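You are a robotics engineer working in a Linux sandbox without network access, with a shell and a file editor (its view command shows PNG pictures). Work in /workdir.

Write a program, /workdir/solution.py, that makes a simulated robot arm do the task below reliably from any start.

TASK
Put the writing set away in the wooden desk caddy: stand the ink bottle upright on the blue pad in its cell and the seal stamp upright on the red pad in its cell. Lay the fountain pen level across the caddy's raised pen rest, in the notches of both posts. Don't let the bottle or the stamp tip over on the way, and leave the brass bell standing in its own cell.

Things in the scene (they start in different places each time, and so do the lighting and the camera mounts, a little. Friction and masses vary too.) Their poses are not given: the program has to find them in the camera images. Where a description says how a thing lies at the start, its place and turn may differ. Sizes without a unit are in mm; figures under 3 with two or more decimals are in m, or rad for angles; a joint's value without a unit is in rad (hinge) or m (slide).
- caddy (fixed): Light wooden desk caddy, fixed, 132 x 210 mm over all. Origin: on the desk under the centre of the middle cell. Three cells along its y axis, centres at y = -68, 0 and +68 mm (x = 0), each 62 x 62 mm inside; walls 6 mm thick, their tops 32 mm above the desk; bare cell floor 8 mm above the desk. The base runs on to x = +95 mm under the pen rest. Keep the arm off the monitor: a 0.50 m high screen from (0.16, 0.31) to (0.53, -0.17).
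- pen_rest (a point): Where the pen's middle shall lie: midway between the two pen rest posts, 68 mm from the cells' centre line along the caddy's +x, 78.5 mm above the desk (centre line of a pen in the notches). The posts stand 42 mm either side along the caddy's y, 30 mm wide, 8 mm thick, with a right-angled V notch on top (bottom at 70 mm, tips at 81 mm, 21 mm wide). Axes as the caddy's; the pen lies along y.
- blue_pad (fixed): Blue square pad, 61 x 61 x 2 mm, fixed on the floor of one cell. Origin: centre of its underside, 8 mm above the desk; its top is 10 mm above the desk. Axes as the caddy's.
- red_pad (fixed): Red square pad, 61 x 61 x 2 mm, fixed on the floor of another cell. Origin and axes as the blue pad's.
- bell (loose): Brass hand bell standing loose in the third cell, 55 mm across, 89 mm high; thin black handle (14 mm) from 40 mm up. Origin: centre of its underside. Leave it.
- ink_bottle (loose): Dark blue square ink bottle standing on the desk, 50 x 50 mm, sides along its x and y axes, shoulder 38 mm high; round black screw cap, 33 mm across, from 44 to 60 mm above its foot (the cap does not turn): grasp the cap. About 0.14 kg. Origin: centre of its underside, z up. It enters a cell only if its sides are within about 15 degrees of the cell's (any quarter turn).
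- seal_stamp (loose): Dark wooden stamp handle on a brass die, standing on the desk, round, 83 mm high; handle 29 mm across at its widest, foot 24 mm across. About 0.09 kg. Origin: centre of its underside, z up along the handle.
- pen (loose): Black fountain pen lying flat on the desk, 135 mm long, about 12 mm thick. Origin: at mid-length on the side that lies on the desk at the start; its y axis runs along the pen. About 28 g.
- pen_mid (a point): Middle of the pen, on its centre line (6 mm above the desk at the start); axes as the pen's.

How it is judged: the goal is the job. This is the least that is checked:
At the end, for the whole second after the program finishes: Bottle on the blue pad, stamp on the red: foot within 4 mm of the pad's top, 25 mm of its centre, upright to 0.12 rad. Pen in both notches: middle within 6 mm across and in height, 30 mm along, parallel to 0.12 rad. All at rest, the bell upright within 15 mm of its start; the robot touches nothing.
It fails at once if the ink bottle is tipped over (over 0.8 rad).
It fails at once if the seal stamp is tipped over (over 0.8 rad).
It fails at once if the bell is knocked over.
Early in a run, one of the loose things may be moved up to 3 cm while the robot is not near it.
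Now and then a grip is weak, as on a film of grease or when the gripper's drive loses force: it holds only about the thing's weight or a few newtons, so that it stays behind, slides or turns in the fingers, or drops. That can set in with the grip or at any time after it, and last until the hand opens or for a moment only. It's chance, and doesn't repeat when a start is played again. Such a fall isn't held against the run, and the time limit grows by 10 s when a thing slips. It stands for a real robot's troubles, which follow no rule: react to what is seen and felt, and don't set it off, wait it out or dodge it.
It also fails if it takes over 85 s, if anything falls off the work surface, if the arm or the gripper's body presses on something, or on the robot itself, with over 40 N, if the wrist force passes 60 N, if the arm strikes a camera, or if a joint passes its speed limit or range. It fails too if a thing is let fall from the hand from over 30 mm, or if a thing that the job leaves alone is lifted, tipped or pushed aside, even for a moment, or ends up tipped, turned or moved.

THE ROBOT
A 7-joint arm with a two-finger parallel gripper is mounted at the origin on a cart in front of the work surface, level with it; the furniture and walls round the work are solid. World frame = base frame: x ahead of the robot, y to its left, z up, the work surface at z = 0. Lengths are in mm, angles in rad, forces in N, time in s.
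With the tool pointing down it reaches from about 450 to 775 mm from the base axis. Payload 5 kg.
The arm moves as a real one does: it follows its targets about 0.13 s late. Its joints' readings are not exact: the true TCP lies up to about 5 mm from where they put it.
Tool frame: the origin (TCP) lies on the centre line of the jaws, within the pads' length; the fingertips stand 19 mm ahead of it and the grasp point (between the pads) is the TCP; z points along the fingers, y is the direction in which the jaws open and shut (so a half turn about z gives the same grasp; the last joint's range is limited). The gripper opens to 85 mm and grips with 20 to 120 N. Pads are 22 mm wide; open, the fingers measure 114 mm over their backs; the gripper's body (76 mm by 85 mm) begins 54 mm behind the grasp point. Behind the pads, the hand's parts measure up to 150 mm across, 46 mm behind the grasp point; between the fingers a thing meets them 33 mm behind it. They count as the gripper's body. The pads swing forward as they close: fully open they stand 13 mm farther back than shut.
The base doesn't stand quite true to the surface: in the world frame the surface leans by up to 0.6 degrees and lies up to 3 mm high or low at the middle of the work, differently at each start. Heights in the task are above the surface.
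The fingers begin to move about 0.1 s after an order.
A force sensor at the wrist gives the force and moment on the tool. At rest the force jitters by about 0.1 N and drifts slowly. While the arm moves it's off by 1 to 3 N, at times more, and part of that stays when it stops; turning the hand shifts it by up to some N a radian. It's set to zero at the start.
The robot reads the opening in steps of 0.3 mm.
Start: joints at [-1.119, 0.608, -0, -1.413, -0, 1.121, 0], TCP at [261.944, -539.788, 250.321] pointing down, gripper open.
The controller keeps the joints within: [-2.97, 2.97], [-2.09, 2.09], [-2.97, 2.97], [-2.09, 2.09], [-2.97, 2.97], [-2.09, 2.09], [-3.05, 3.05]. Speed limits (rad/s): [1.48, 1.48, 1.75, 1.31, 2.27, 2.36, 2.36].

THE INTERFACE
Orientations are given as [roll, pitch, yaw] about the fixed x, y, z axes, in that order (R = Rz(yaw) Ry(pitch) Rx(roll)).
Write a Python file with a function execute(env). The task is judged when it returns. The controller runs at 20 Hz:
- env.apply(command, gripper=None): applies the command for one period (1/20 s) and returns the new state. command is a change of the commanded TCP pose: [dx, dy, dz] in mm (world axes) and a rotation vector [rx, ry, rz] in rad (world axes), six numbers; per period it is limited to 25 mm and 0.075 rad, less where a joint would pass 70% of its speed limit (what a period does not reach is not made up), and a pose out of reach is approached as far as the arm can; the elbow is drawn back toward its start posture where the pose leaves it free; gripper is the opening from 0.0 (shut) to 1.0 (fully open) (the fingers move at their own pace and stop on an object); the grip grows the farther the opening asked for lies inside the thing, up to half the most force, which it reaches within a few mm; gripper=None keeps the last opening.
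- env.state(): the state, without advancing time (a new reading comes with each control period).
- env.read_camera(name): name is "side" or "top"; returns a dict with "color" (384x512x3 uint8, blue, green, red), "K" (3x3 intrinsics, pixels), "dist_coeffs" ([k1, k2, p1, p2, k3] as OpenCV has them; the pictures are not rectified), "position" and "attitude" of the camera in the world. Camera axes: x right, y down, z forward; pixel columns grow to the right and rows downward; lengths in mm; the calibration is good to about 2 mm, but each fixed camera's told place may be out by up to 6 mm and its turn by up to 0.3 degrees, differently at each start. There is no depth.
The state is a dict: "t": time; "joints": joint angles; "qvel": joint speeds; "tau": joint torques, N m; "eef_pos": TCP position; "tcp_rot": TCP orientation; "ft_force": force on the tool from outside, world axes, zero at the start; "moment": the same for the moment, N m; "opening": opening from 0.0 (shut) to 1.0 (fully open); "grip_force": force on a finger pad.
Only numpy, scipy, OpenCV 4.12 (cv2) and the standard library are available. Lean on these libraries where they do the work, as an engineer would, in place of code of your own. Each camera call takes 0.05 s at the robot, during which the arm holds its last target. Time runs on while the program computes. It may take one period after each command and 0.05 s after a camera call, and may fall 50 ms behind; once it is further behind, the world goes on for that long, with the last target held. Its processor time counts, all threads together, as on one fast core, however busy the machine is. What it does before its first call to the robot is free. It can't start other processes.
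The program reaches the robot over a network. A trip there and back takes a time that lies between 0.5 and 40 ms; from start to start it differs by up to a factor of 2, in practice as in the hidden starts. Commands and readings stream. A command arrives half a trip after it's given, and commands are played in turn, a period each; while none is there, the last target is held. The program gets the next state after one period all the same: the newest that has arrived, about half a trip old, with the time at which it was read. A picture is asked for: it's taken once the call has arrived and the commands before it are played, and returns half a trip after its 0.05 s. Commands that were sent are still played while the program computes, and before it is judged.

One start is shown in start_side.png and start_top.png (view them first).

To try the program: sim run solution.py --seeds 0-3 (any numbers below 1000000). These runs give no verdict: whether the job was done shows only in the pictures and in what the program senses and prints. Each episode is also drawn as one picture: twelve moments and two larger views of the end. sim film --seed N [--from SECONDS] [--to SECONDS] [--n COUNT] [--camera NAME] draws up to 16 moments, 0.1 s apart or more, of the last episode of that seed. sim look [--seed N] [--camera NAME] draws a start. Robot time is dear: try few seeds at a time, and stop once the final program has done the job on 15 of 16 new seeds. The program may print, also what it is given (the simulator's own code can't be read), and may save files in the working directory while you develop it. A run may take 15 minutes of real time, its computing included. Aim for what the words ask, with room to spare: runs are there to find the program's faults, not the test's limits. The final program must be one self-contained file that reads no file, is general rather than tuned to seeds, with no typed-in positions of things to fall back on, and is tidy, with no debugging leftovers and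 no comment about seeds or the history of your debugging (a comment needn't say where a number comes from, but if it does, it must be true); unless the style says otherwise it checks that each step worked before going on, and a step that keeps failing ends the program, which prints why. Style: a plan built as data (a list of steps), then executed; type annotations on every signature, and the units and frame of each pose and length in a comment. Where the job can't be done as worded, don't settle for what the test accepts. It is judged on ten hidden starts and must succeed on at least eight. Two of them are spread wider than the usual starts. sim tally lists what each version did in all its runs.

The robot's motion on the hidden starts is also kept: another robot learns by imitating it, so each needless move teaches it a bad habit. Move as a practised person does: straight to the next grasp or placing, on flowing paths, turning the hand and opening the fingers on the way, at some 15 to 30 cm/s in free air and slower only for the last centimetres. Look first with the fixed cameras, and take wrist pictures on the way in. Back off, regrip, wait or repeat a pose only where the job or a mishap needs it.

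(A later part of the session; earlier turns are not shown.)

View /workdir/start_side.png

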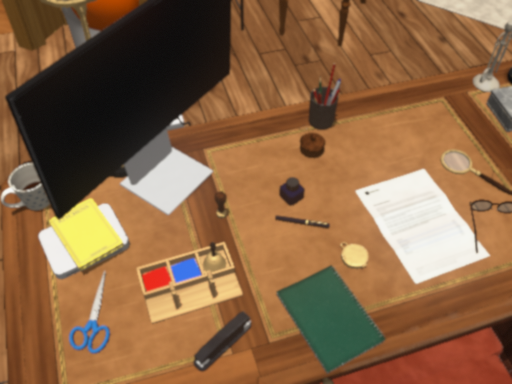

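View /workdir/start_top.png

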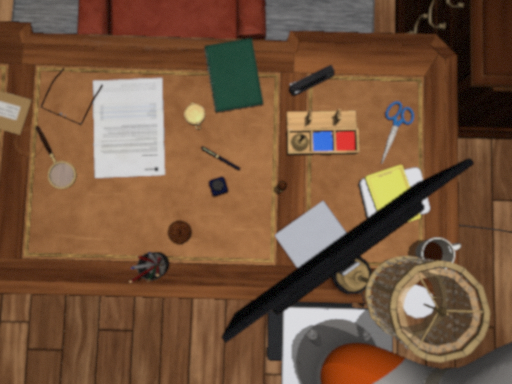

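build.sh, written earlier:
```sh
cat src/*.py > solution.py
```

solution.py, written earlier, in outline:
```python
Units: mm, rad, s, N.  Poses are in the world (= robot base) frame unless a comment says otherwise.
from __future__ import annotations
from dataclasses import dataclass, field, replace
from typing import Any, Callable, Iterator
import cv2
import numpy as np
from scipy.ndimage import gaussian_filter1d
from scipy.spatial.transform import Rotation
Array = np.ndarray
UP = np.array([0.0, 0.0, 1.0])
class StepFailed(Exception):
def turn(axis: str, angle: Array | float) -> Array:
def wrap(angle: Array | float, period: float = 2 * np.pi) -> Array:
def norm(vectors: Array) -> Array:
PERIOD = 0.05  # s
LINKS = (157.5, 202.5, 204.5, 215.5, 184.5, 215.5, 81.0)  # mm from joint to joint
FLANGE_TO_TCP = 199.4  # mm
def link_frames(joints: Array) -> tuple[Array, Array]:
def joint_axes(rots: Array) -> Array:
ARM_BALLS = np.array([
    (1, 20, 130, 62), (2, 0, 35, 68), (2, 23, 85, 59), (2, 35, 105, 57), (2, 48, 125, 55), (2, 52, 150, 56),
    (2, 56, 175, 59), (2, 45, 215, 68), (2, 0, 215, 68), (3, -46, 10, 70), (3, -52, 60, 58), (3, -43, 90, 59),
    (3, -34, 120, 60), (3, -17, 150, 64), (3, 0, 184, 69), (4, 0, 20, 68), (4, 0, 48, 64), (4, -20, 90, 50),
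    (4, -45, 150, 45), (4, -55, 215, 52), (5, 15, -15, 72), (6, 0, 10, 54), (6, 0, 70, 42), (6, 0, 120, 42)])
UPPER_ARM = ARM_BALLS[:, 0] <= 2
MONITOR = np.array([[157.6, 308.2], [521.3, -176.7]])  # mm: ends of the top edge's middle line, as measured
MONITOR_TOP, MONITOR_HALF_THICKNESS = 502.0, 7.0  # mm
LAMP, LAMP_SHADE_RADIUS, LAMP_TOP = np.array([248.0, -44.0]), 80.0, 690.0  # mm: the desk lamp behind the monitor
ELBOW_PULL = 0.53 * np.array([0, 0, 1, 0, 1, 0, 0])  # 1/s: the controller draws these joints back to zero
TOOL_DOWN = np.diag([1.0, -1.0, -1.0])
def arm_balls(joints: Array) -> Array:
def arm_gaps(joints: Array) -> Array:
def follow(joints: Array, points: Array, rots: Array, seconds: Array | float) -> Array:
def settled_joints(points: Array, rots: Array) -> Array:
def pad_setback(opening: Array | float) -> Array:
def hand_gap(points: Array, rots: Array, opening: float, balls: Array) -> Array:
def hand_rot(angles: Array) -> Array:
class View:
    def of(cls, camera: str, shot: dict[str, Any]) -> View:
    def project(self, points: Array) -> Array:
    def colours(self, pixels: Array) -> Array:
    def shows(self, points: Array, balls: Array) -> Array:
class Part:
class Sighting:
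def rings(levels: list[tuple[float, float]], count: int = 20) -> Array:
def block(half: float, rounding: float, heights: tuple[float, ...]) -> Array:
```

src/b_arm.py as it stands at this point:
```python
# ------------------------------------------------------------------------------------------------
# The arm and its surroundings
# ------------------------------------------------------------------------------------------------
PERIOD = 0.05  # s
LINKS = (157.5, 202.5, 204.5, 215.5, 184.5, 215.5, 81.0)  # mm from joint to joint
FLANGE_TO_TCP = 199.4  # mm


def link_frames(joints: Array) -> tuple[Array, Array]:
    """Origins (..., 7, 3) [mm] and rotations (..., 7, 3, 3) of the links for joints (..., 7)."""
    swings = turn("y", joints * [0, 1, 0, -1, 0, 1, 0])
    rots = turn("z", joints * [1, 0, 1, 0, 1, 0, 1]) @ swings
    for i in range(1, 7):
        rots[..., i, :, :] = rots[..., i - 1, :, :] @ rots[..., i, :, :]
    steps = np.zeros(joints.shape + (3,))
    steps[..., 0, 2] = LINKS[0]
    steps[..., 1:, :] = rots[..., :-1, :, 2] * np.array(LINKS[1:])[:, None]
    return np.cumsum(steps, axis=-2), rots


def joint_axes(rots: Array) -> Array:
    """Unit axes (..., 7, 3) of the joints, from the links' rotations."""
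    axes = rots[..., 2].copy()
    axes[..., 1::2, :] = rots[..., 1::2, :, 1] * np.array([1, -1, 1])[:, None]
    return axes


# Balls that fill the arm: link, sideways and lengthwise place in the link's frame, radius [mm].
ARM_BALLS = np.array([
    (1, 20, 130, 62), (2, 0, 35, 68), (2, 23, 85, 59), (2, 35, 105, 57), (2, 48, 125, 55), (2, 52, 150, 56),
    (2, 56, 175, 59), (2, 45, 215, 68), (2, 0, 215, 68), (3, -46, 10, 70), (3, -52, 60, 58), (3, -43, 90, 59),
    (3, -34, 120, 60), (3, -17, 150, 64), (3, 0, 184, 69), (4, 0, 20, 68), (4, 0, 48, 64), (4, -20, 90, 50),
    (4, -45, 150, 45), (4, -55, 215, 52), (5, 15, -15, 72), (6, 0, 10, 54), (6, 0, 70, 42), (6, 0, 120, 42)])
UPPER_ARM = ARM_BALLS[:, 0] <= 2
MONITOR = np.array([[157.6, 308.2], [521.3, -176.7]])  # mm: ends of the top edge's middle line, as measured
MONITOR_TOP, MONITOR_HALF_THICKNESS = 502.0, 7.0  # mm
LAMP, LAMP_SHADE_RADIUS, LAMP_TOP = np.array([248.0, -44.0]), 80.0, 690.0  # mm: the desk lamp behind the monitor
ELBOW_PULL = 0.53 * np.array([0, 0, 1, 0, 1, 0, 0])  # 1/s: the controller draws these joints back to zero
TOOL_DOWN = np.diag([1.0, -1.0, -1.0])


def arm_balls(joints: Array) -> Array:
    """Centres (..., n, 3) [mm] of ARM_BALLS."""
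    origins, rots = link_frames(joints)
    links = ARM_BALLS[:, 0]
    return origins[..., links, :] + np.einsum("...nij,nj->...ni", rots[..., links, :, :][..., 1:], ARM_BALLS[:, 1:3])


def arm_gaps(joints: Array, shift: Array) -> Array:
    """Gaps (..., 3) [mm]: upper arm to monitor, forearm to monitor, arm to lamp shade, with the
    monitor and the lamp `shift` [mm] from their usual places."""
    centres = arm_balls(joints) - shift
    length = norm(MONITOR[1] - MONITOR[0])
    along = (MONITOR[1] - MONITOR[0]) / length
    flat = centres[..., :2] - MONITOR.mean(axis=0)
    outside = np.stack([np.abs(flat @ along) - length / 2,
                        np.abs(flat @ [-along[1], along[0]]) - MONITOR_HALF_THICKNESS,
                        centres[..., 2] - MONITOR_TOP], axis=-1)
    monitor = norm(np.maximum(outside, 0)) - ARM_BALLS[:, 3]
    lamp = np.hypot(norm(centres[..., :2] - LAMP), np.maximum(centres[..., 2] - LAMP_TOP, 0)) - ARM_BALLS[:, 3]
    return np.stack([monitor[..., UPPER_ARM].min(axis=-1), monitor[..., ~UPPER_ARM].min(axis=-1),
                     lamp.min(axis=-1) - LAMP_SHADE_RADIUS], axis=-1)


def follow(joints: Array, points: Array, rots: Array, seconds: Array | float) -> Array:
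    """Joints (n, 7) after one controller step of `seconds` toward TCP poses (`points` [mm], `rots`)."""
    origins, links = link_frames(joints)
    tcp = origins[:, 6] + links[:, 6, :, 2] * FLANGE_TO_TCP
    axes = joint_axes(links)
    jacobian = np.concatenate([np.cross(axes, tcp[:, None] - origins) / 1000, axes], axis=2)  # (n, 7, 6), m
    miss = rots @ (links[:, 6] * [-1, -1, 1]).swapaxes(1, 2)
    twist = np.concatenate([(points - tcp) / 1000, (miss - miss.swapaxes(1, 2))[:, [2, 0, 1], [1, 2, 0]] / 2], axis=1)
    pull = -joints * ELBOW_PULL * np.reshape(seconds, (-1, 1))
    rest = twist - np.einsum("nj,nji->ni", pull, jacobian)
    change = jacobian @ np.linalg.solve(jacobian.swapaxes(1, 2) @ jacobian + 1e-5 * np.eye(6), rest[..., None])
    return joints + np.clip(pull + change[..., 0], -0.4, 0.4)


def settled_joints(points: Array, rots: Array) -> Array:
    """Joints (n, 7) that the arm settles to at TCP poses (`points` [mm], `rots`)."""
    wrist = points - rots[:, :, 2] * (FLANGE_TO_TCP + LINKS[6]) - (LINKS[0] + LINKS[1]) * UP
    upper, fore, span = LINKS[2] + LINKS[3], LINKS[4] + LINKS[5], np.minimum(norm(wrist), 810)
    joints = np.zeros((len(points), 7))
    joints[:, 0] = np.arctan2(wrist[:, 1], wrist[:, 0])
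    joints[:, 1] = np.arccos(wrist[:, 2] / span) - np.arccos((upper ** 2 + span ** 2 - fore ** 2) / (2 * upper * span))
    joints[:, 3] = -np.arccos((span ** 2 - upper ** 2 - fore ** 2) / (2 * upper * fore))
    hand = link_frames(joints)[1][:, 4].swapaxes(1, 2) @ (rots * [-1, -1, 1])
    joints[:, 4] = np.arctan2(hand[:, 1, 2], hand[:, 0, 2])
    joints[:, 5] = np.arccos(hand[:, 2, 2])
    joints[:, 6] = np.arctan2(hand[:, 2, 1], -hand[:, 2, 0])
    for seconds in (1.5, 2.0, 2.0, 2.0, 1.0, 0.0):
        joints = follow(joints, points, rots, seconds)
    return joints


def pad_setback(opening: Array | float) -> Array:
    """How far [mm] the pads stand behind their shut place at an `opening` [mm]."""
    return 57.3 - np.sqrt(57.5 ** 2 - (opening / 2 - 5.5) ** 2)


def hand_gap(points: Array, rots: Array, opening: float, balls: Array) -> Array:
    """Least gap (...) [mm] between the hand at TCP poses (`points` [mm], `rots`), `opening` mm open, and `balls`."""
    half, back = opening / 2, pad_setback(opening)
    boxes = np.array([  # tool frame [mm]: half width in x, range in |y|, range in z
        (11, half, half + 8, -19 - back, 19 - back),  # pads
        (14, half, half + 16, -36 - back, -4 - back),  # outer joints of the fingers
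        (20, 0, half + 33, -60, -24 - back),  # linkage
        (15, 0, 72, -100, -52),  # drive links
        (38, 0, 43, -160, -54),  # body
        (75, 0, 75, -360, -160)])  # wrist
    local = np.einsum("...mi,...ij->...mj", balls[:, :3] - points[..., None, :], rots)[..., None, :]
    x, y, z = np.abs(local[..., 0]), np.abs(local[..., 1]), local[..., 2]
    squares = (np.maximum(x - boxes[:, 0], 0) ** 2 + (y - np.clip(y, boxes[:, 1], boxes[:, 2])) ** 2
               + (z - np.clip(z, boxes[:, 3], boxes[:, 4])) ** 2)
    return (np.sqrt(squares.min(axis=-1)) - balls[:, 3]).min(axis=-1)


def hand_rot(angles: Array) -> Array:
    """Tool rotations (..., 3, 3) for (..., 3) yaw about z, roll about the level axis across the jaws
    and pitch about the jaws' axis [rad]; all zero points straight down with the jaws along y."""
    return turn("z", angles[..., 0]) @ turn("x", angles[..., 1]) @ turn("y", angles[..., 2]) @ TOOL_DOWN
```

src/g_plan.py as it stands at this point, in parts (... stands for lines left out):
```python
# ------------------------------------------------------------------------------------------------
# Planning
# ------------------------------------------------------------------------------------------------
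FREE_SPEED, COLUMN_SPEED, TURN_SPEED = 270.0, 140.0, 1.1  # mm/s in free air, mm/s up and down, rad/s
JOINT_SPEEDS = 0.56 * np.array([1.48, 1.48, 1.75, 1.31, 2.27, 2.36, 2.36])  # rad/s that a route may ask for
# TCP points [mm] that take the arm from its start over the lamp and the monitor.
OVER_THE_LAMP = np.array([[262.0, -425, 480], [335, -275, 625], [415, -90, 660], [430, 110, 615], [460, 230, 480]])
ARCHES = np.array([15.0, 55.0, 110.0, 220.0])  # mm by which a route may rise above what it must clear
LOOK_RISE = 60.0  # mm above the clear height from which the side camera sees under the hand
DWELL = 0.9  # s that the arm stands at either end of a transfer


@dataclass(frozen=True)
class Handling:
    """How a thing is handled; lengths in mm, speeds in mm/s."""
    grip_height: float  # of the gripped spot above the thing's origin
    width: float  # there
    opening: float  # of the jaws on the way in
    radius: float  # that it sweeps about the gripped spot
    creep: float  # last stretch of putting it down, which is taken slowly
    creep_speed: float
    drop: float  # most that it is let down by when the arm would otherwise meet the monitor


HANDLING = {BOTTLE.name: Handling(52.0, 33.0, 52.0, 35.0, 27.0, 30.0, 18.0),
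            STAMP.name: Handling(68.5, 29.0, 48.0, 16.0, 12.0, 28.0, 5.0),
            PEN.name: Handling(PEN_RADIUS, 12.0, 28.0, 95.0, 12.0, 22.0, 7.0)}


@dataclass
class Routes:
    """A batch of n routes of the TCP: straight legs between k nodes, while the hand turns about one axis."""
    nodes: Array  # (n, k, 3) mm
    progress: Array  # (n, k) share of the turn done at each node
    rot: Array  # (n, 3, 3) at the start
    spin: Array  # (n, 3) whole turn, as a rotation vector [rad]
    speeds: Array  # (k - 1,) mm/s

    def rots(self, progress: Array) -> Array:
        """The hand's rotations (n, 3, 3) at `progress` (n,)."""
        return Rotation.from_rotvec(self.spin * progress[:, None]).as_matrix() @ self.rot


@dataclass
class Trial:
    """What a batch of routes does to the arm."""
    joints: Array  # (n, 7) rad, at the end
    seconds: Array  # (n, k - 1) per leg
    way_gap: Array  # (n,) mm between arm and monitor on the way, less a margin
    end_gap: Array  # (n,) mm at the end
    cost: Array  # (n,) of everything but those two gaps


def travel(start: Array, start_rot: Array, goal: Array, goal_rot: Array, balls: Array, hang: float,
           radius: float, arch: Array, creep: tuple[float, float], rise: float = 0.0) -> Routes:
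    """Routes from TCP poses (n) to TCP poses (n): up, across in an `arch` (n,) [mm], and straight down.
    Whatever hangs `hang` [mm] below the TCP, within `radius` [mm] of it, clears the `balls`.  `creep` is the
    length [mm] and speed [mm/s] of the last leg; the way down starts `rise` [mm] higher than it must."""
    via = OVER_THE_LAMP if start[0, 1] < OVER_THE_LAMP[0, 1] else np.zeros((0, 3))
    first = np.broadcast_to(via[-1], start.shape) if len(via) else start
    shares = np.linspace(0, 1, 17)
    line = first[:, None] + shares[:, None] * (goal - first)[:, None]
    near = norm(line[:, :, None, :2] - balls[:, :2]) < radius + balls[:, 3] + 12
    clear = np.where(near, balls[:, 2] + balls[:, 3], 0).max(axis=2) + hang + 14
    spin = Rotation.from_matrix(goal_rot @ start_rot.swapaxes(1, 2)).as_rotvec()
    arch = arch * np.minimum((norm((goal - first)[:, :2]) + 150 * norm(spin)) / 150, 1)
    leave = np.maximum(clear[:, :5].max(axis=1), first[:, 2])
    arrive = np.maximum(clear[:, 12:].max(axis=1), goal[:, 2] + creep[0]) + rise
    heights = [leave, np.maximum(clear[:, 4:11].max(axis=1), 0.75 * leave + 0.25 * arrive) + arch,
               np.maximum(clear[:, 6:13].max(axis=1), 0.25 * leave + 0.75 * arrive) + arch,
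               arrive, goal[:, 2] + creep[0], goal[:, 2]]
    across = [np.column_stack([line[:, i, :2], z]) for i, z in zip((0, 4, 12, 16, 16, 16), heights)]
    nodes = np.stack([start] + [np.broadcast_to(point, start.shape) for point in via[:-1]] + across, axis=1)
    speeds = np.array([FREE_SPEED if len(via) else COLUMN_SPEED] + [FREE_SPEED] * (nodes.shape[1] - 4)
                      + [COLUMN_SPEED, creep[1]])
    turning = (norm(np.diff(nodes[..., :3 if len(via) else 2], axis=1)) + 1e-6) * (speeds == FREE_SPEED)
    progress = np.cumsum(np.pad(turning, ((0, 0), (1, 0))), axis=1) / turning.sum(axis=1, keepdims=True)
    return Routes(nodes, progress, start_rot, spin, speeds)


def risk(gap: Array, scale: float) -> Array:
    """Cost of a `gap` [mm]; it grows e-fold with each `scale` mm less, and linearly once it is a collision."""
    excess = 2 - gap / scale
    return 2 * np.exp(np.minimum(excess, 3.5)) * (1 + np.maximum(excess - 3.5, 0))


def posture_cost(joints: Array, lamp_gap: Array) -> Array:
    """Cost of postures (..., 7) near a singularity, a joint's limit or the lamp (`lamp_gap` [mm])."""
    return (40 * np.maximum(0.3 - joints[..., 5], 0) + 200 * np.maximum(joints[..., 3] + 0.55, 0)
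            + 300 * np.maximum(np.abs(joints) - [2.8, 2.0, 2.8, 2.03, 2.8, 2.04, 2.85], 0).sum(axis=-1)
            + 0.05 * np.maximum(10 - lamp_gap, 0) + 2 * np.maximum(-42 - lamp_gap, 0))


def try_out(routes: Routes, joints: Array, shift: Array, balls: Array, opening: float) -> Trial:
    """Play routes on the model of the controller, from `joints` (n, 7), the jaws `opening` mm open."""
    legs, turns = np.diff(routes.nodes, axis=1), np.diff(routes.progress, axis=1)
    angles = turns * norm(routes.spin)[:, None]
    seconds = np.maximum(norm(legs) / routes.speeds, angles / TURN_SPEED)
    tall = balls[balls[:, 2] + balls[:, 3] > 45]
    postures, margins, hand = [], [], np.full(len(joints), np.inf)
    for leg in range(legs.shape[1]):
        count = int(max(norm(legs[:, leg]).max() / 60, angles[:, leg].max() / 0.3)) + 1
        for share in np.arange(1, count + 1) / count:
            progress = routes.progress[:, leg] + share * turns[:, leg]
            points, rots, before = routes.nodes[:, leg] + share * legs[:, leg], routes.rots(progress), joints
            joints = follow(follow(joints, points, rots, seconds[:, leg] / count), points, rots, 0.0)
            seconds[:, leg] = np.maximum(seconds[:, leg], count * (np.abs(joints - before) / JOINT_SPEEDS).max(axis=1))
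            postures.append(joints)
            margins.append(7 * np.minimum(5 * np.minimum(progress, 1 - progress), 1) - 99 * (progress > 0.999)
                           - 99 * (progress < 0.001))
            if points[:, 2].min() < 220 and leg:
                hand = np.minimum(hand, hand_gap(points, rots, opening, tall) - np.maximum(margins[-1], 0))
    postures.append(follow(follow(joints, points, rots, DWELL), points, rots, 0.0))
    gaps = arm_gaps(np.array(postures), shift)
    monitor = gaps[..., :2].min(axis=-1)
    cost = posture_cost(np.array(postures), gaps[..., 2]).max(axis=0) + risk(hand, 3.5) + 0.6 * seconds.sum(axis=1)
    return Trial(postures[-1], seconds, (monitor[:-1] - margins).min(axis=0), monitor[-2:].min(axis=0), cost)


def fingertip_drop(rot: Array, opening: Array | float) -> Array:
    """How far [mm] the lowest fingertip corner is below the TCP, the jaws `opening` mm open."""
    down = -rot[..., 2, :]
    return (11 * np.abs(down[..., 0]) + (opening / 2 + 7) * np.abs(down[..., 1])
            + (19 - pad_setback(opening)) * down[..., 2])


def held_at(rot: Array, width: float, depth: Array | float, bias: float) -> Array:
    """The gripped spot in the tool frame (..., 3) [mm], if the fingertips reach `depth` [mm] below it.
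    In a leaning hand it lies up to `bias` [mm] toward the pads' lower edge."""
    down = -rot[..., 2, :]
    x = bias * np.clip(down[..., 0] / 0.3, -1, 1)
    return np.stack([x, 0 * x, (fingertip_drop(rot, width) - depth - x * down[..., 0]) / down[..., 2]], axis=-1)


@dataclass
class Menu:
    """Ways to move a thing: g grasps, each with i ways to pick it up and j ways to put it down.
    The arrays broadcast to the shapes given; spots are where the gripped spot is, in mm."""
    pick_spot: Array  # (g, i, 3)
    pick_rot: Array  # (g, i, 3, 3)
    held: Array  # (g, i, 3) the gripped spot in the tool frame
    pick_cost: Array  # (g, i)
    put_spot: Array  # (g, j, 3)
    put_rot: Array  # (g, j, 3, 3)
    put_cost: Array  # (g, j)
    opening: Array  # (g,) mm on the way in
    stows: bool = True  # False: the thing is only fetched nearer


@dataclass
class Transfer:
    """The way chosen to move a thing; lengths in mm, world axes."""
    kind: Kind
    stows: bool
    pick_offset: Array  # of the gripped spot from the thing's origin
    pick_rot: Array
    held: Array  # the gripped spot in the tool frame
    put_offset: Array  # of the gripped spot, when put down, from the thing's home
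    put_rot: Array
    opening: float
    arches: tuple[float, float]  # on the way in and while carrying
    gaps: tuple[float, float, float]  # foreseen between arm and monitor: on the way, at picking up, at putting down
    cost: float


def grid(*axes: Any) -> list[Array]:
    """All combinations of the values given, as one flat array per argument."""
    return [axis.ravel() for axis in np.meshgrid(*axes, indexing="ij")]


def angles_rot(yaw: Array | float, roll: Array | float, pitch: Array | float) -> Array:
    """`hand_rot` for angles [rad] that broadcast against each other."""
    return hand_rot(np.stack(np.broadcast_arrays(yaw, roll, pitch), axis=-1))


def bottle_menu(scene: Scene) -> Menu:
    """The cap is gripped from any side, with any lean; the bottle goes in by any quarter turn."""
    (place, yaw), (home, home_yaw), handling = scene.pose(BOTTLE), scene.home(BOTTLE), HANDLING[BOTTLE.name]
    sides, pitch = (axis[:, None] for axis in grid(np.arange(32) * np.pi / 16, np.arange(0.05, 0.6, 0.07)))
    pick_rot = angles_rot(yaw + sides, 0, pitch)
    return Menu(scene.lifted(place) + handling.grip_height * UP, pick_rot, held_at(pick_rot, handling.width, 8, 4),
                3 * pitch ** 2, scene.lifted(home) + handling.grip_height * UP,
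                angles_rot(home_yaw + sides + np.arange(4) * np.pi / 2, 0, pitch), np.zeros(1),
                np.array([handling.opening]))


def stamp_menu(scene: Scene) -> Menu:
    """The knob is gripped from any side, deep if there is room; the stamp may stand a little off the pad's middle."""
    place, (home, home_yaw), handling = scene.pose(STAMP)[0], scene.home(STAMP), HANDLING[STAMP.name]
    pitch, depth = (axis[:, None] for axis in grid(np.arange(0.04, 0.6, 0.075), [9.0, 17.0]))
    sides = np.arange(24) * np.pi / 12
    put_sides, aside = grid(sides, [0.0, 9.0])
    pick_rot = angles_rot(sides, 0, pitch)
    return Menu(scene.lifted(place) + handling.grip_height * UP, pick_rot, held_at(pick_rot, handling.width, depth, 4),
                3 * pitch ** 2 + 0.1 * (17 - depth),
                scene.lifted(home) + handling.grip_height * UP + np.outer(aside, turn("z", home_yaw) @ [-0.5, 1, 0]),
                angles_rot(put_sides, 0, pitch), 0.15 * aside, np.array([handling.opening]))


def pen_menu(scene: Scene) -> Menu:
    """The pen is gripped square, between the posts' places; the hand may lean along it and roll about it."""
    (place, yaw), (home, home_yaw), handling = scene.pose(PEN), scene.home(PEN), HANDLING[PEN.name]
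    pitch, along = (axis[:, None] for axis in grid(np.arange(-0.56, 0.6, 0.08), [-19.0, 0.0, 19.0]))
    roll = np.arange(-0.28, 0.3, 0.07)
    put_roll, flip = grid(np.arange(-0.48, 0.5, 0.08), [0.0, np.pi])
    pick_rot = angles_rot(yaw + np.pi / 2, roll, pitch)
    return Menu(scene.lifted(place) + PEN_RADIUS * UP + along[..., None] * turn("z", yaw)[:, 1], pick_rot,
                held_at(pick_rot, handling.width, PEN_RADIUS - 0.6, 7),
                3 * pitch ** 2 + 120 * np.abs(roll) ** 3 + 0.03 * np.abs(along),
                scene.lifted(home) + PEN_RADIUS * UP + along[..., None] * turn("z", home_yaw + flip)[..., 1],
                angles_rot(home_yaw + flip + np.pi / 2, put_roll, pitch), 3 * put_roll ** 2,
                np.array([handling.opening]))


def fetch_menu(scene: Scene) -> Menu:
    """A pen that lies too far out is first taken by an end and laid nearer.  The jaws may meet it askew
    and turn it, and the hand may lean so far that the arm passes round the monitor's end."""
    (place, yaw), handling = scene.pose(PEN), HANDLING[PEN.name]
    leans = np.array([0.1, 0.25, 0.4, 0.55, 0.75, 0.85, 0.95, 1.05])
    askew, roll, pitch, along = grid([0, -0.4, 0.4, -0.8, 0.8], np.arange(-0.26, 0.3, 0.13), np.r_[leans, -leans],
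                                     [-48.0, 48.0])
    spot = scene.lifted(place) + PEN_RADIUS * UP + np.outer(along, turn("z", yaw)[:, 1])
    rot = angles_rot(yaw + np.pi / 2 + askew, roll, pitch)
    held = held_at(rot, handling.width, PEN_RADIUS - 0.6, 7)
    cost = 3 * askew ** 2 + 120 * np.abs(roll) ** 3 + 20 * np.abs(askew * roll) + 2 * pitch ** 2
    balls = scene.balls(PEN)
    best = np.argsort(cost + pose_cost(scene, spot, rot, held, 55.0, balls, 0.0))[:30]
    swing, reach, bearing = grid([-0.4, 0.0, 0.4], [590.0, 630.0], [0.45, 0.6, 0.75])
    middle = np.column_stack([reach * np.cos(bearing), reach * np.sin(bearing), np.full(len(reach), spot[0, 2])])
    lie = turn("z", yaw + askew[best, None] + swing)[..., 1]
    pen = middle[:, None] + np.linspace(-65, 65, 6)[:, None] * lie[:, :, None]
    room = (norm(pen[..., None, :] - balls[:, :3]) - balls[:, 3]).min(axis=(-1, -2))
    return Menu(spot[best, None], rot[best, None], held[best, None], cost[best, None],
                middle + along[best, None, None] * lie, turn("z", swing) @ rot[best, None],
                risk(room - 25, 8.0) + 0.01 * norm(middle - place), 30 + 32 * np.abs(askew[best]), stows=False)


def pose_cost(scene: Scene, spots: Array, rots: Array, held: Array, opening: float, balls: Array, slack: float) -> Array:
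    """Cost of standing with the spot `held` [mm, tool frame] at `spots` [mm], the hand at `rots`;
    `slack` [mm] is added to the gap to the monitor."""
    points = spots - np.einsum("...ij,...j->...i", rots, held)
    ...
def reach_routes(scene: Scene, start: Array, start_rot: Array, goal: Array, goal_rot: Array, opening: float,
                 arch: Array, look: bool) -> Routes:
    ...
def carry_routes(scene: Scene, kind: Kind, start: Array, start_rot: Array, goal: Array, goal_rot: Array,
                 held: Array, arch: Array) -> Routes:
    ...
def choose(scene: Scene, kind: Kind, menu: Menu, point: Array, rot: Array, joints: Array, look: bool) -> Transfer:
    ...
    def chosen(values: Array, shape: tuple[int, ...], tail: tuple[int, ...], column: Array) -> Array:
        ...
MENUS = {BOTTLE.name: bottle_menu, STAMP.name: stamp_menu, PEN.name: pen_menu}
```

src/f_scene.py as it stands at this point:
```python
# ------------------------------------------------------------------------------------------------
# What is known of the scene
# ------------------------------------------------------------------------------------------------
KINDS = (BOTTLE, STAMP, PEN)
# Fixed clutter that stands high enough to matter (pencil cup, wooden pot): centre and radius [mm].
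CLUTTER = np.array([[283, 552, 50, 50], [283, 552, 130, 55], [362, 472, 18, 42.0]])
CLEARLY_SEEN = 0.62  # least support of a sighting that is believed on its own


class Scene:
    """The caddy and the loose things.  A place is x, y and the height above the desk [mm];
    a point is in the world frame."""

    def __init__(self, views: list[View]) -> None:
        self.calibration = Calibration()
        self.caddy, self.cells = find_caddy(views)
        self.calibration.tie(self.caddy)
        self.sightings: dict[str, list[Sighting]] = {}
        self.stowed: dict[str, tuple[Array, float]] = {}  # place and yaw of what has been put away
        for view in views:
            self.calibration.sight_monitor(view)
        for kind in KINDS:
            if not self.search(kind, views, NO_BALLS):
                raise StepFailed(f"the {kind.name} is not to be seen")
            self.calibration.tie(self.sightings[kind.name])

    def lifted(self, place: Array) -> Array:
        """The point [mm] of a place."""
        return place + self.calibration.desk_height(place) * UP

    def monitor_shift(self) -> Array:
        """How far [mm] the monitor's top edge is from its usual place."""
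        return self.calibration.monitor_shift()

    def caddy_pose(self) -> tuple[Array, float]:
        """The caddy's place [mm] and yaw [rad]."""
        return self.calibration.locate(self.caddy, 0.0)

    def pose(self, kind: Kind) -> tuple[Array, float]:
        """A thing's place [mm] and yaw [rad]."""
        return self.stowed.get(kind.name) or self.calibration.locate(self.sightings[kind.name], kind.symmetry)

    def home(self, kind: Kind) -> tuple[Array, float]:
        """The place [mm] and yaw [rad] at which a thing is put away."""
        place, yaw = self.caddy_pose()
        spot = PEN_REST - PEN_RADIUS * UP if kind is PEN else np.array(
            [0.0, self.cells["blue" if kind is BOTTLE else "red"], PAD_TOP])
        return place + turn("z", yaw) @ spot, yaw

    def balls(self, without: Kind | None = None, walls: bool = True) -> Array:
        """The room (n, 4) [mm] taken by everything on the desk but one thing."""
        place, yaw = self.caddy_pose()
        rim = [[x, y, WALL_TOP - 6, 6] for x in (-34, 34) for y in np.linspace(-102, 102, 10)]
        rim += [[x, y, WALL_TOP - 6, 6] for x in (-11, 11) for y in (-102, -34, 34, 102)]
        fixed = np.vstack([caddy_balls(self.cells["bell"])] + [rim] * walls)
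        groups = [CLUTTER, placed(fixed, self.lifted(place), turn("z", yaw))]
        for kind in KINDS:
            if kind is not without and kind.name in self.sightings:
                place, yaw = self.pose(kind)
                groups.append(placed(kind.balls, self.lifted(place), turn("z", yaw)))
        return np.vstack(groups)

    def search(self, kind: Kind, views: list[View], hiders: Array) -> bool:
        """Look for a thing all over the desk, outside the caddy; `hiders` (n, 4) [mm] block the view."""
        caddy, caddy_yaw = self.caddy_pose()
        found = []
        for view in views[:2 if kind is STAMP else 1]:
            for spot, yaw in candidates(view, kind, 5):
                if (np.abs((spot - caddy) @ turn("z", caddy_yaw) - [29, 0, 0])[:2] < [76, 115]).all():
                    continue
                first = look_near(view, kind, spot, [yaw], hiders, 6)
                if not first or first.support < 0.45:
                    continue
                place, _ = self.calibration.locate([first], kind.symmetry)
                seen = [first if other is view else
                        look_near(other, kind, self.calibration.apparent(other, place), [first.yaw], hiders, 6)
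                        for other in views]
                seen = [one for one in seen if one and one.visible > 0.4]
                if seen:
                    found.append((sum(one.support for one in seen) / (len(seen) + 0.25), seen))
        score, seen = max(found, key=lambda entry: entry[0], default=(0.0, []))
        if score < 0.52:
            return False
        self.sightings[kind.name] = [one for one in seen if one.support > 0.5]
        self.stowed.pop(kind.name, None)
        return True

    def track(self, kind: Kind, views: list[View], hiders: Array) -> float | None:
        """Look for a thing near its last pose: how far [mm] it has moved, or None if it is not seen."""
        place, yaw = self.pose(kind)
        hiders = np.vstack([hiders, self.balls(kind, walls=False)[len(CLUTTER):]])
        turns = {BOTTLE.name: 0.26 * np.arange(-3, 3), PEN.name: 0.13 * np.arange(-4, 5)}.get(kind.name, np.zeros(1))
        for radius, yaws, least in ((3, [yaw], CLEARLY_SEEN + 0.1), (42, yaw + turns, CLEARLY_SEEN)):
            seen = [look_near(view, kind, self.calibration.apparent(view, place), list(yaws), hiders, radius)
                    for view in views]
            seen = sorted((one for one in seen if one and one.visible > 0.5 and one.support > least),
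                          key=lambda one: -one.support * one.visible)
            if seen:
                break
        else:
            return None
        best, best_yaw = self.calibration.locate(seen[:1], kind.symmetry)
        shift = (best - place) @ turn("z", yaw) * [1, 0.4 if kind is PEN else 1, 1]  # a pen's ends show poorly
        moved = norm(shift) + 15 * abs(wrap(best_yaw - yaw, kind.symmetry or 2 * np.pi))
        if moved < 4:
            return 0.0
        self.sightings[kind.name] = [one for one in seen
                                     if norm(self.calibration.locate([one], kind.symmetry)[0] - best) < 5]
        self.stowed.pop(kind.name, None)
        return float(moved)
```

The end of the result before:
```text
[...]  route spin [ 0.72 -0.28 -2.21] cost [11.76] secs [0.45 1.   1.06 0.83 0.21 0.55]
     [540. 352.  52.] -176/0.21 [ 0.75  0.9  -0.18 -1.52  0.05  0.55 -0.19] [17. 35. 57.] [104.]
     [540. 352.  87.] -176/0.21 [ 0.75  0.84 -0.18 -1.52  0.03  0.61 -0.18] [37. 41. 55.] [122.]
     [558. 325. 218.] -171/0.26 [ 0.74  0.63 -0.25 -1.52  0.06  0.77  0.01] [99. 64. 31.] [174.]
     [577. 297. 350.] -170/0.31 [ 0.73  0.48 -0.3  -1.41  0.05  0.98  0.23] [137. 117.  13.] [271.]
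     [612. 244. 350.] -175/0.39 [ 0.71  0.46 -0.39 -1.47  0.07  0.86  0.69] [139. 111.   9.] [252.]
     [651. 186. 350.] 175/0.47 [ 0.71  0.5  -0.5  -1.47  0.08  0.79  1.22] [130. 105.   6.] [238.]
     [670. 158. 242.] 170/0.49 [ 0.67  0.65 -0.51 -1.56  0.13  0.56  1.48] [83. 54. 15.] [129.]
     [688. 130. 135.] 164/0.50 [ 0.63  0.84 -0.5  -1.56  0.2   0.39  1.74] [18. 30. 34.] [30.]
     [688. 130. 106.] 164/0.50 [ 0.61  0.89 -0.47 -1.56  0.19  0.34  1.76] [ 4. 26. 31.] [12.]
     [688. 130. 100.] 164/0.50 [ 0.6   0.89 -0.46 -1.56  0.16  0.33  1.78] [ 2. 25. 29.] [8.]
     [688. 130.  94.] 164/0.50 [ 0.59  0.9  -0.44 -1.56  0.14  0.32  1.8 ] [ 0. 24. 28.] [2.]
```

```bash
cd /workdir; python3 - <<'E'
s=open('src/b_arm.py').read()
s=s.replace('''LAMP, LAMP_SHADE_RADIUS, LAMP_TOP = np.array([248.0, -44.0]), 80.0, 690.0  # mm: the desk lamp behind the monitor
''','''# The desk lamp behind the monitor [mm]: the top of its stem, with the room it needs, and its shade.
LAMP, LAMP_STEM_RADIUS, LAMP_SHADE_RADIUS, LAMP_TOP = np.array([248.0, -44.0, 505.0]), 40.0, 80.0, 690.0
''')
s=s.replace("UPPER_ARM = ARM_BALLS[:, 0] <= 2\n","")
a=s.index("def arm_gaps"); b=s.index("def follow")
s=s[:a]+'''def arm_gaps(joints: Array, shift: Array) -> tuple[Array, Array]:
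    """Gaps (...) [mm] from the arm to the monitor or the lamp's stem, and to the lamp's shade, with
    these `shift` [mm] from their usual places."""
    centres = arm_balls(joints) - shift
    length = norm(MONITOR[1] - MONITOR[0])
    along = (MONITOR[1] - MONITOR[0]) / length
    flat = centres[..., :2] - MONITOR.mean(axis=0)
    outside = np.stack([np.abs(flat @ along) - length / 2,
                        np.abs(flat @ [-along[1], along[0]]) - MONITOR_HALF_THICKNESS,
                        centres[..., 2] - MONITOR_TOP], axis=-1)
    solid = np.minimum(norm(np.maximum(outside, 0)), norm(centres - LAMP) - LAMP_STEM_RADIUS)
    aside, above = norm(centres[..., :2] - LAMP[:2]) - LAMP_SHADE_RADIUS, centres[..., 2] - LAMP_TOP
    shade = np.hypot(np.maximum(aside, 0), np.maximum(above, 0))
    return (solid - ARM_BALLS[:, 3]).min(axis=-1), (shade - ARM_BALLS[:, 3]).min(axis=-1)


'''+s[b:]
s=s.replace("for seconds in (1.5, 2.0, 2.0, 2.0, 1.0, 0.0):","for seconds in (2.0, 2.0, 2.0, 0.0):")
a=s.index("def hand_rot")
s=s[:a]+'''def hand_rot(yaw: Array | float, roll: Array | float, pitch: Array | float) -> Array:
    """Tool rotations (..., 3, 3) for a yaw about z, a roll about the level axis across the jaws and a
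    pitch about the jaws' axis [rad]; all zero points straight down with the jaws along y."""
    return turn("z", yaw) @ turn("x", roll) @ turn("y", pitch) @ TOOL_DOWN


'''
open('src/b_arm.py','w').write(s)
s=open('src/a_head.py').read()
s+='''def turned(rots: Array, vectors: Array) -> Array:
    """`vectors` (..., 3), each turned by its rotation (..., 3, 3)."""
    return np.einsum("...ij,...j->...i", rots, vectors)


'''
open('src/a_head.py','w').write(s)

s=open('src/g_plan.py').read()
s=s.replace('ARCHES = np.array([15.0, 55.0, 110.0, 220.0])  # mm by which a route may rise above what it must clear\n','')
s=s.replace("creep: tuple[float, float], rise: float = 0.0)","creep: tuple[float, float], rise: Array | float)").replace("the way down starts `rise` [mm] higher","the way down starts `rise` (n,) [mm] higher")
a=s.index("def posture_cost"); b=s.index("def fingertip_drop")
s=s[:a]+'''def posture_cost(joints: Array, shade_gap: Array) -> Array:
    """Cost of postures (..., 7) near a singularity, a joint's limit or the lamp's shade (`shade_gap` [mm])."""
    return (40 * np.maximum(0.25 - joints[..., 5], 0) + 200 * np.maximum(joints[..., 3] + 0.55, 0)
            + 300 * np.maximum(np.abs(joints) - [2.8, 2.0, 2.8, 2.05, 2.8, 2.05, 2.85], 0).sum(axis=-1)
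            + 0.06 * np.maximum(8 - shade_gap, 0))


def try_out(routes: Routes, joints: Array, shift: Array, balls: Array, opening: float) -> Trial:
    """Play routes on the model of the controller, from `joints` (n, 7), the jaws `opening` mm open;
    `shift` [mm] is the monitor's, `balls` are what the hand must miss."""
    legs, turns = np.diff(routes.nodes, axis=1), np.diff(routes.progress, axis=1)
    angles = turns * norm(routes.spin)[:, None]
    seconds = np.maximum(norm(legs) / routes.speeds, angles / TURN_SPEED)
    counts = np.maximum(norm(legs).max(axis=0) / 70, angles.max(axis=0) / 0.3).astype(int) + 1
    leg = np.repeat(np.arange(len(counts)), counts)
    share = np.concatenate([np.arange(1, count + 1) / count for count in counts])
    points = (routes.nodes[:, leg] + share[:, None] * legs[:, leg]).swapaxes(0, 1)  # (samples, n, 3)
    progress = (routes.progress[:, leg] + share * turns[:, leg]).T
    rots = routes.rots(progress)
    postures = [joints]
    for sample, k in enumerate(leg):
        postures.append(follow(postures[-1], points[sample], rots[sample], seconds[:, k] / counts[k]))
        needed = counts[k] * (np.abs(postures[-1] - postures[-2]) / JOINT_SPEEDS).max(axis=1)
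        seconds[:, k] = np.maximum(seconds[:, k], needed)
    postures.append(follow(follow(postures[-1], points[-1], rots[-1], DWELL), points[-1], rots[-1], 0.0))
    postures = np.array(postures[1:])
    solid, shade = arm_gaps(postures, shift)
    inner = np.minimum(progress, 1 - progress)
    margins = 6 * np.minimum(5 * inner, 1)  # for the corners, which are cut when a route is played
    low = (points[..., 2].min(axis=1) < 230) & (leg > 0)
    hand = (hand_gap(points[low], rots[low], opening, balls) - margins[low]).min(axis=0, initial=99)
    cost = posture_cost(postures, shade).max(axis=0) + risk(hand, 3.0) + 0.6 * seconds.sum(axis=1)
    way_gap = np.where(inner > 0.001, solid[:-1] - margins, 99).min(axis=0)
    return Trial(postures[-1], seconds, way_gap, solid[-2:].min(axis=0), cost)


'''+s[b:]
s=s.replace('''        """The hand's rotations (n, 3, 3) at `progress` (n,)."""
        return Rotation.from_rotvec(self.spin * progress[:, None]).as_matrix() @ self.rot''','''        """The hand's rotations (m, n, 3, 3) at `progress` (m, n)."""
        turns = Rotation.from_rotvec((self.spin * progress[..., None]).reshape(-1, 3))
        return turns.as_matrix().reshape(*progress.shape, 3, 3) @ self.rot''')
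s=s[:s.index("@dataclass\nclass Menu")]+'''@dataclass
class Ways:
    """A batch of n ways to move a thing; spots are where the gripped spot is [mm]."""
    pick_spot: Array  # (n, 3)
    pick_rot: Array  # (n, 3, 3)
    put_spot: Array  # (n, 3)
    put_rot: Array  # (n, 3, 3)
    held: Array  # (n, 3) the gripped spot in the tool frame
    opening: Array  # (n,) mm on the way in
    cost: Array  # (n,) of the grasp itself

    def pick(self) -> Array:
        """TCP points (n, 3) [mm] at picking up."""
        return self.pick_spot - turned(self.pick_rot, self.held)

    def put(self) -> Array:
        """TCP points (n, 3) [mm] at putting down."""
        return self.put_spot - turned(self.put_rot, self.held)


@dataclass
class Menu:
    """A family of ways to move a thing: the range of each setting, and the ways (n) for settings (n each)."""
    kind: Kind
    ranges: list[tuple[float, float]]
    ways: Callable[..., Ways]
    stows: bool = True  # False: the thing is only fetched nearer


@dataclass
class Transfer:
    """The way chosen to move a thing; lengths in mm, world axes."""
    kind: Kind
    stows: bool
    pick_offset: Array  # of the gripped spot from the thing's origin
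    pick_rot: Array
    put_offset: Array  # of the gripped spot, when put down, from the thing's home
    put_rot: Array
    held: Array  # the gripped spot in the tool frame
    opening: float
    heights: Array  # arch and rise on the way in, arch while carrying
    gaps: tuple[float, float, float]  # foreseen between arm and monitor: on the way, at picking up, at putting down
    cost: float


def bottle_menu(scene: Scene) -> Menu:
    """The cap is gripped from any side, with any lean; the bottle goes in by any quarter turn."""
    (place, yaw), (home, home_yaw), handling = scene.pose(BOTTLE), scene.home(BOTTLE), HANDLING[BOTTLE.name]
    grip, goal = (scene.lifted(spot) + handling.grip_height * UP for spot in (place, home))

    def ways(side: Array, pitch: Array, quarters: Array) -> Ways:
        pick_rot = hand_rot(side - (home_yaw - yaw) - np.floor(quarters) * np.pi / 2, 0, pitch)
        ones = np.ones(len(side))
        return Ways(np.outer(ones, grip), pick_rot, np.outer(ones, goal), hand_rot(side, 0, pitch),
                    held_at(pick_rot, handling.width, 8.0, 4.0), handling.opening * ones, 3 * pitch ** 2)

    return Menu(BOTTLE, [(0.3, 3.6), (-0.1, 0.58), (0, 3.999)], ways)


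def stamp_menu(scene: Scene) -> Menu:
    """The knob is gripped from any side, deep if there is room; the stamp may stand a little off the pad's middle."""
    place, (home, home_yaw), handling = scene.pose(STAMP)[0], scene.home(STAMP), HANDLING[STAMP.name]
    grip, goal = (scene.lifted(spot) + handling.grip_height * UP for spot in (place, home))

    def ways(side: Array, pitch: Array, swing: Array, depth: Array, aside: Array) -> Ways:
        pick_rot, ones, aside = hand_rot(side - swing, 0, pitch), np.ones(len(side)), np.maximum(aside, 0)
        return Ways(np.outer(ones, grip), pick_rot, goal + np.outer(aside, turn("z", home_yaw) @ [-0.5, 1, 0]),
                    hand_rot(side, 0, pitch), held_at(pick_rot, handling.width, depth, 4.0), handling.opening * ones,
                    3 * pitch ** 2 + 0.012 * (20 - depth) ** 2 + 0.15 * aside)

    return Menu(STAMP, [(0.3, 3.6), (-0.1, 0.58), (-2.4, 2.4), (10, 20), (-6, 10)], ways)


def pen_menu(scene: Scene) -> Menu:
    """The pen is gripped square, within the posts' span; the hand may lean along it and roll about it."""
    (place, yaw), (home, home_yaw), handling = scene.pose(PEN), scene.home(PEN), HANDLING[PEN.name]
    grip, goal = (scene.lifted(spot) + PEN_RADIUS * UP for spot in (place, home))

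    def ways(pitch: Array, along: Array, roll: Array, put_roll: Array, ends: Array) -> Ways:
        pick_yaw = yaw + np.floor(ends) * np.pi
        pick_rot = hand_rot(pick_yaw + np.pi / 2, roll, pitch)
        return Ways(grip + along[:, None] * turn("z", pick_yaw)[..., 1], pick_rot,
                    goal + np.outer(along, turn("z", home_yaw)[:, 1]), hand_rot(home_yaw + np.pi / 2, put_roll, pitch),
                    held_at(pick_rot, handling.width, PEN_RADIUS - 0.6, 7.0), np.full(len(roll), handling.opening),
                    3 * (pitch ** 2 + put_roll ** 2) + 120 * np.abs(roll) ** 3 + 0.002 * along ** 2)

    return Menu(PEN, [(-0.4, 0.55), (-21, 21), (-0.3, 0.3), (-0.5, 0.4), (0, 1.999)], ways)


def fetch_menu(scene: Scene, leans: tuple[float, float]) -> Menu:
    """A pen that lies too far out is first taken near an end and laid nearer; the jaws may meet it askew and
    turn it.  With large `leans` [rad] the arm passes round the monitor's end instead of over it."""
    (place, yaw), handling, balls = scene.pose(PEN), HANDLING[PEN.name], scene.balls(PEN)
    grip = scene.lifted(place) + PEN_RADIUS * UP

    def ways(pitch: Array, along: Array, roll: Array, askew: Array, swing: Array, reach: Array, bearing: Array,
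             ends: Array) -> Ways:
        pick_yaw = yaw + np.floor(ends) * np.pi
        pick_rot = hand_rot(pick_yaw + np.pi / 2 + askew, roll, pitch)
        middle = np.column_stack([reach * np.cos(bearing), reach * np.sin(bearing), np.full(len(reach), grip[2])])
        lie = turn("z", pick_yaw + askew + swing)[..., 1]
        pen = middle[:, None] + np.linspace(-65, 65, 6)[:, None] * lie[:, None]
        room = (norm(pen[:, :, None] - balls[:, :3]) - balls[:, 3]).min(axis=(1, 2))
        return Ways(grip + along[:, None] * turn("z", pick_yaw)[..., 1], pick_rot, middle + along[:, None] * lie,
                    turn("z", swing) @ pick_rot, held_at(pick_rot, handling.width, PEN_RADIUS - 0.6, 7.0),
                    handling.opening + 34 * np.abs(askew),
                    4 * askew ** 2 + 120 * np.abs(roll) ** 3 + 20 * np.abs(askew * roll) + 2 * pitch ** 2
                    + risk(room - 20, 8.0) + 0.03 * np.abs(reach - 600))

    return Menu(PEN, [leans, (-50, 50), (-0.3, 0.3), (-0.9, 0.9), (-0.7, 0.7), (570, 650), (0.35, 0.8), (0, 1.999)],
                ways, stows=False)


MENUS = {BOTTLE.name: bottle_menu, STAMP.name: stamp_menu, PEN.name: pen_menu}


def reach_routes(start: Array, start_rot: Array, goal: Array, goal_rot: Array, balls: Array, opening: float,
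                 arch: Array, rise: Array) -> Routes:
    """Routes of the empty hand, `opening` mm open, to grasps; see `travel`."""
    return travel(start, start_rot, goal, goal_rot, balls, 24.0, opening / 2 + 12, arch, (5.0, 22.0), rise)


def carry_routes(start: Array, start_rot: Array, goal: Array, goal_rot: Array, balls: Array, kind: Kind,
                 held: Array, arch: Array) -> Routes:
    """Routes of the hand with a thing whose gripped spot is at `held` (n, 3) [mm, tool frame]; see `travel`."""
    handling = HANDLING[kind.name]
    hang = handling.grip_height - turned(start_rot, held)[:, 2].min()
    return travel(start, start_rot, goal, goal_rot, balls, hang, handling.radius, arch,
                  (handling.creep, handling.creep_speed), 0.0)


class Chooser:
    """Searches a menu for the best way, for the arm that stands at TCP pose (`point` [mm], `rot`) with `joints`.
    With `look` the hand comes down from where the side camera sees under it.

    A way is coded as numbers from 0 to 1: the menu's settings, then a half turn of the hand and three heights."""

    def __init__(self, scene: Scene, menu: Menu, point: Array, rot: Array, joints: Array, look: bool) -> None:
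        self.scene, self.menu, self.start, self.look = scene, menu, (point, rot, joints), look
        self.handling, self.shift = HANDLING[menu.kind.name], scene.calibration.monitor_shift()
        self.everything, self.others = scene.balls(), scene.balls(menu.kind)
        self.tall = self.others[self.others[:, 2] + self.others[:, 3] > 45]
        self.slack = 0.3 * self.handling.drop * menu.stows  # mm of gap gained by letting go a little early
        self.random = np.random.default_rng(0)

    def decode(self, codes: Array) -> tuple[Ways, Array]:
        """The ways for codes (n, settings + 4), and their heights (n, 3) [mm]."""
        low, high = np.transpose(self.menu.ranges)
        ways = self.menu.ways(*(low + codes[:, :-4] * (high - low)).T)
        flip = turn("z", np.pi * (codes[:, -4] > 0.5))
        ways = replace(ways, pick_rot=ways.pick_rot @ flip, put_rot=ways.put_rot @ flip, held=turned(flip, ways.held))
        return ways, codes[:, -3:] ** 2 * [220, 160, 140] + [15, LOOK_RISE * self.look, 15]

    def standing_cost(self, codes: Array) -> Array:
        """A quick cost of each way, from the postures that the arm would settle to at its two ends."""
        ways, _ = self.decode(codes)
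        cost = ways.cost + 0.5 * np.arccos(np.clip((ways.pick_rot[..., 1] * ways.put_rot[..., 1]).sum(axis=1), -1, 1))
        for points, rots, opening, slack in ((ways.pick(), ways.pick_rot, ways.opening.mean(), 0.0),
                                             (ways.put(), ways.put_rot, self.handling.width + 12, self.slack)):
            joints = settled_joints(points, rots) * [1, 1, 1, 1, 1, 1, 0]
            solid, shade = arm_gaps(joints, self.shift)
            near = self.others[norm(self.others[:, :2] - points[:, :2].mean(axis=0)) < 130]
            cost += (risk(solid + slack, 7.0) + posture_cost(joints, shade)
                     + risk(hand_gap(points, rots, opening, np.vstack([CLUTTER, near])), 3.0))
        return cost

    def moving_cost(self, codes: Array) -> tuple[Array, Array]:
        """The cost of each way when played on the controller's model, and its gaps (n, 3) [mm] as in Transfer."""
        ways, heights = self.decode(codes)
        point, rot, joints = (np.repeat(value[None], len(codes), axis=0) for value in self.start)
        opening, pick = ways.opening.max(), ways.pick()
        inward = try_out(reach_routes(point, rot, pick, ways.pick_rot, self.everything, opening, *heights.T[:2]),
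                         joints, self.shift, self.tall, opening)
        carry = try_out(carry_routes(pick, ways.pick_rot, ways.put(), ways.put_rot, self.others, self.menu.kind,
                                     ways.held, heights[:, 2]),
                        inward.joints, self.shift, self.tall, self.handling.width + 12)
        gaps = np.column_stack([np.minimum(inward.way_gap, carry.way_gap), inward.end_gap, carry.end_gap])
        near = self.others[norm(self.others[:, :2] - pick[:, :2].mean(axis=0)) < 130]
        cost = (ways.cost + inward.cost + carry.cost + 0.01 * heights[:, 2] + risk(gaps[:, 0], 3.0)
                + risk(gaps[:, 1], 4.0) + risk(gaps[:, 2] + self.slack, 4.0)
                + risk(hand_gap(pick, ways.pick_rot, opening, np.vstack([CLUTTER, near])), 3.0))
        return cost, gaps

    def varied(self, codes: Array, count: int, spread: float) -> Array:
        """`count` codes: those given, and copies of them with about half their numbers jittered."""
        copies = codes[np.arange(count - len(codes)) % len(codes)]
        jitter = self.random.normal(0, spread, copies.shape) * (self.random.random(copies.shape) < 0.6)
        jitter[:, -3:] *= 2.5
        return np.vstack([codes, np.clip(copies + jitter, 0, 1)])

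    def best(self) -> Transfer:
        """Draw many ways, keep those that can be stood at, and refine them in play."""
        codes = self.random.random((700, len(self.menu.ranges) + 4))
        codes = self.varied(codes[np.argsort(self.standing_cost(codes))[:50]], 300, 0.08)
        codes = np.tile(codes[np.argsort(self.standing_cost(codes))[:45]], (2, 1))
        codes[:, -4] = np.repeat([0.0, 1.0], 45)
        codes[:, -3:] = self.random.random((90, 3)) * 0.8
        for keep, spread in ((14, 0.07), (8, 0.05), (5, 0.035), (3, 0.02)):
            codes = self.varied(codes[np.argsort(self.moving_cost(codes)[0])[:keep]], 60, spread)
        cost, gaps = self.moving_cost(codes)
        n, (ways, heights), scene, kind = cost.argmin(), self.decode(codes), self.scene, self.menu.kind
        return Transfer(kind, self.menu.stows, ways.pick_spot[n] - scene.lifted(scene.pose(kind)[0]), ways.pick_rot[n],
                        ways.put_spot[n] - scene.lifted(scene.home(kind)[0]), ways.put_rot[n], ways.held[n],
                        float(ways.opening[n]), heights[n], tuple(gaps[n]), float(cost[n]))


'''
open('src/g_plan.py','w').write(s)
s=open('src/f_scene.py').read()
a=s.index("    def monitor_shift"); b=s.index("    def caddy_pose")
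open('src/f_scene.py','w').write(s[:a]+s[b:])
E
sh build.sh; cat > entry.py <<'E'
from solution import *
import solution as S, util as U
rng=np.random.default_rng(0)
goals=np.array([[420,215,66],[345,290,66],[530,450,66],[460,380,66.]]); rots=hand_rot(np.array([.9,.3,3.1,1.8]),0,np.array([.45,.35,.25,.3]))
R0=np.repeat(hand_rot(-1.119,0,0)[None],4,0); P0=np.tile([261.9,-539.8,250.3],(4,1))
rots=np.array([min((r,r@turn('z',np.pi)),key=lambda m:Rotation.from_matrix(m@R0[0].T).magnitude()) for r in rots])
def ev(V,show=False):
    S.OVER_THE_LAMP=V; r=reach_routes(P0,R0,goals,rots,CLUTTER,50,np.full(4,15.),np.full(4,60.)); q=np.tile(U.Q0,(4,1));Q=[]
    L=norm(np.diff(r.nodes,axis=1))
    for l in range(L.shape[1]-2):
        n=int(L[:,l].max()/35)+1
        for i in range(1,n+1):
            s=i/n;q=follow(q,r.nodes[:,l]*(1-s)+s*r.nodes[:,l+1],r.rots((r.progress[:,l]*(1-s)+s*r.progress[:,l+1])[None])[0],L[:,l]/270/n);Q.append(q)
    Q=np.array(Q);so,sh=arm_gaps(Q,np.zeros(3)); O,Rr=link_frames(Q); tip=O[...,6,:]+Rr[...,6,:,2]*205
    al=(MONITOR[1]-MONITOR[0])/norm(MONITOR[1]-MONITOR[0]);f=tip[...,:2]-MONITOR.mean(0);ht=norm(np.maximum(np.stack([np.abs(f@al)-303,np.abs(f@[-al[1],al[0]])-7,tip[...,2]-502],-1),0))-50
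    if show: print(L.sum(1),sh.min(0),so.min(0),ht.min(0),Q[...,5].max(0),Q[...,3].min(0),Q[...,1].min(0))
    return L.sum(1).mean()+12*np.maximum(14-sh.min(0),0).mean()+10*np.maximum(30-so[:-6].min(0),0).mean()+10*np.maximum(30-ht.min(0),0).mean()+3000*np.maximum(Q[...,5].max(0)-1.98,0).mean()+3000*np.maximum(-Q[...,3].min(0)-1.95,0).mean()
V=np.array([[250.,-400,480],[320,-250,600],[385,-50,620],[380,180,600],[380,330,480]]);c=ev(V,True)
for it in range(1500):
    W=V+rng.normal(0,14 if it<900 else 6,V.shape)*(rng.random(V.shape)<.3);W[0,1]=min(W[0,1],-300);d=ev(W)
    if d<c:V,c=W,d
print(V.round(),c);ev(V,True)
E
OMP_NUM_THREADS=1 python3 entry.py
```

```text
[1542.77 1525.96 1571.78 1534.57] [-26.28 -49.37 -31.07 -16.62] [31.92 17.85 37.22 42.36] [55.13 55.12 55.21 55.18] [2.08 2.05 1.76 1.88] [-1.55 -1.7  -1.5  -1.51] [-0.01  0.09 -0.1  -0.06]
[[ 266. -446.  347.]
 [ 397. -217.  516.]
 [ 416. -100.  596.]
 [ 426.  144.  571.]
 [ 316.  422.  292.]] 1786.8432547353045
[1595.05 1522.69 1582.23 1532.73] [ -5.93 -25.28   6.91   4.16] [33.89 18.2  37.8  43.11] [30.1  30.08 30.16 30.12] [1.97 1.98 1.71 1.79] [-1.61 -1.7  -1.71 -1.61] [ 0.09  0.19 -0.01  0.04]
```

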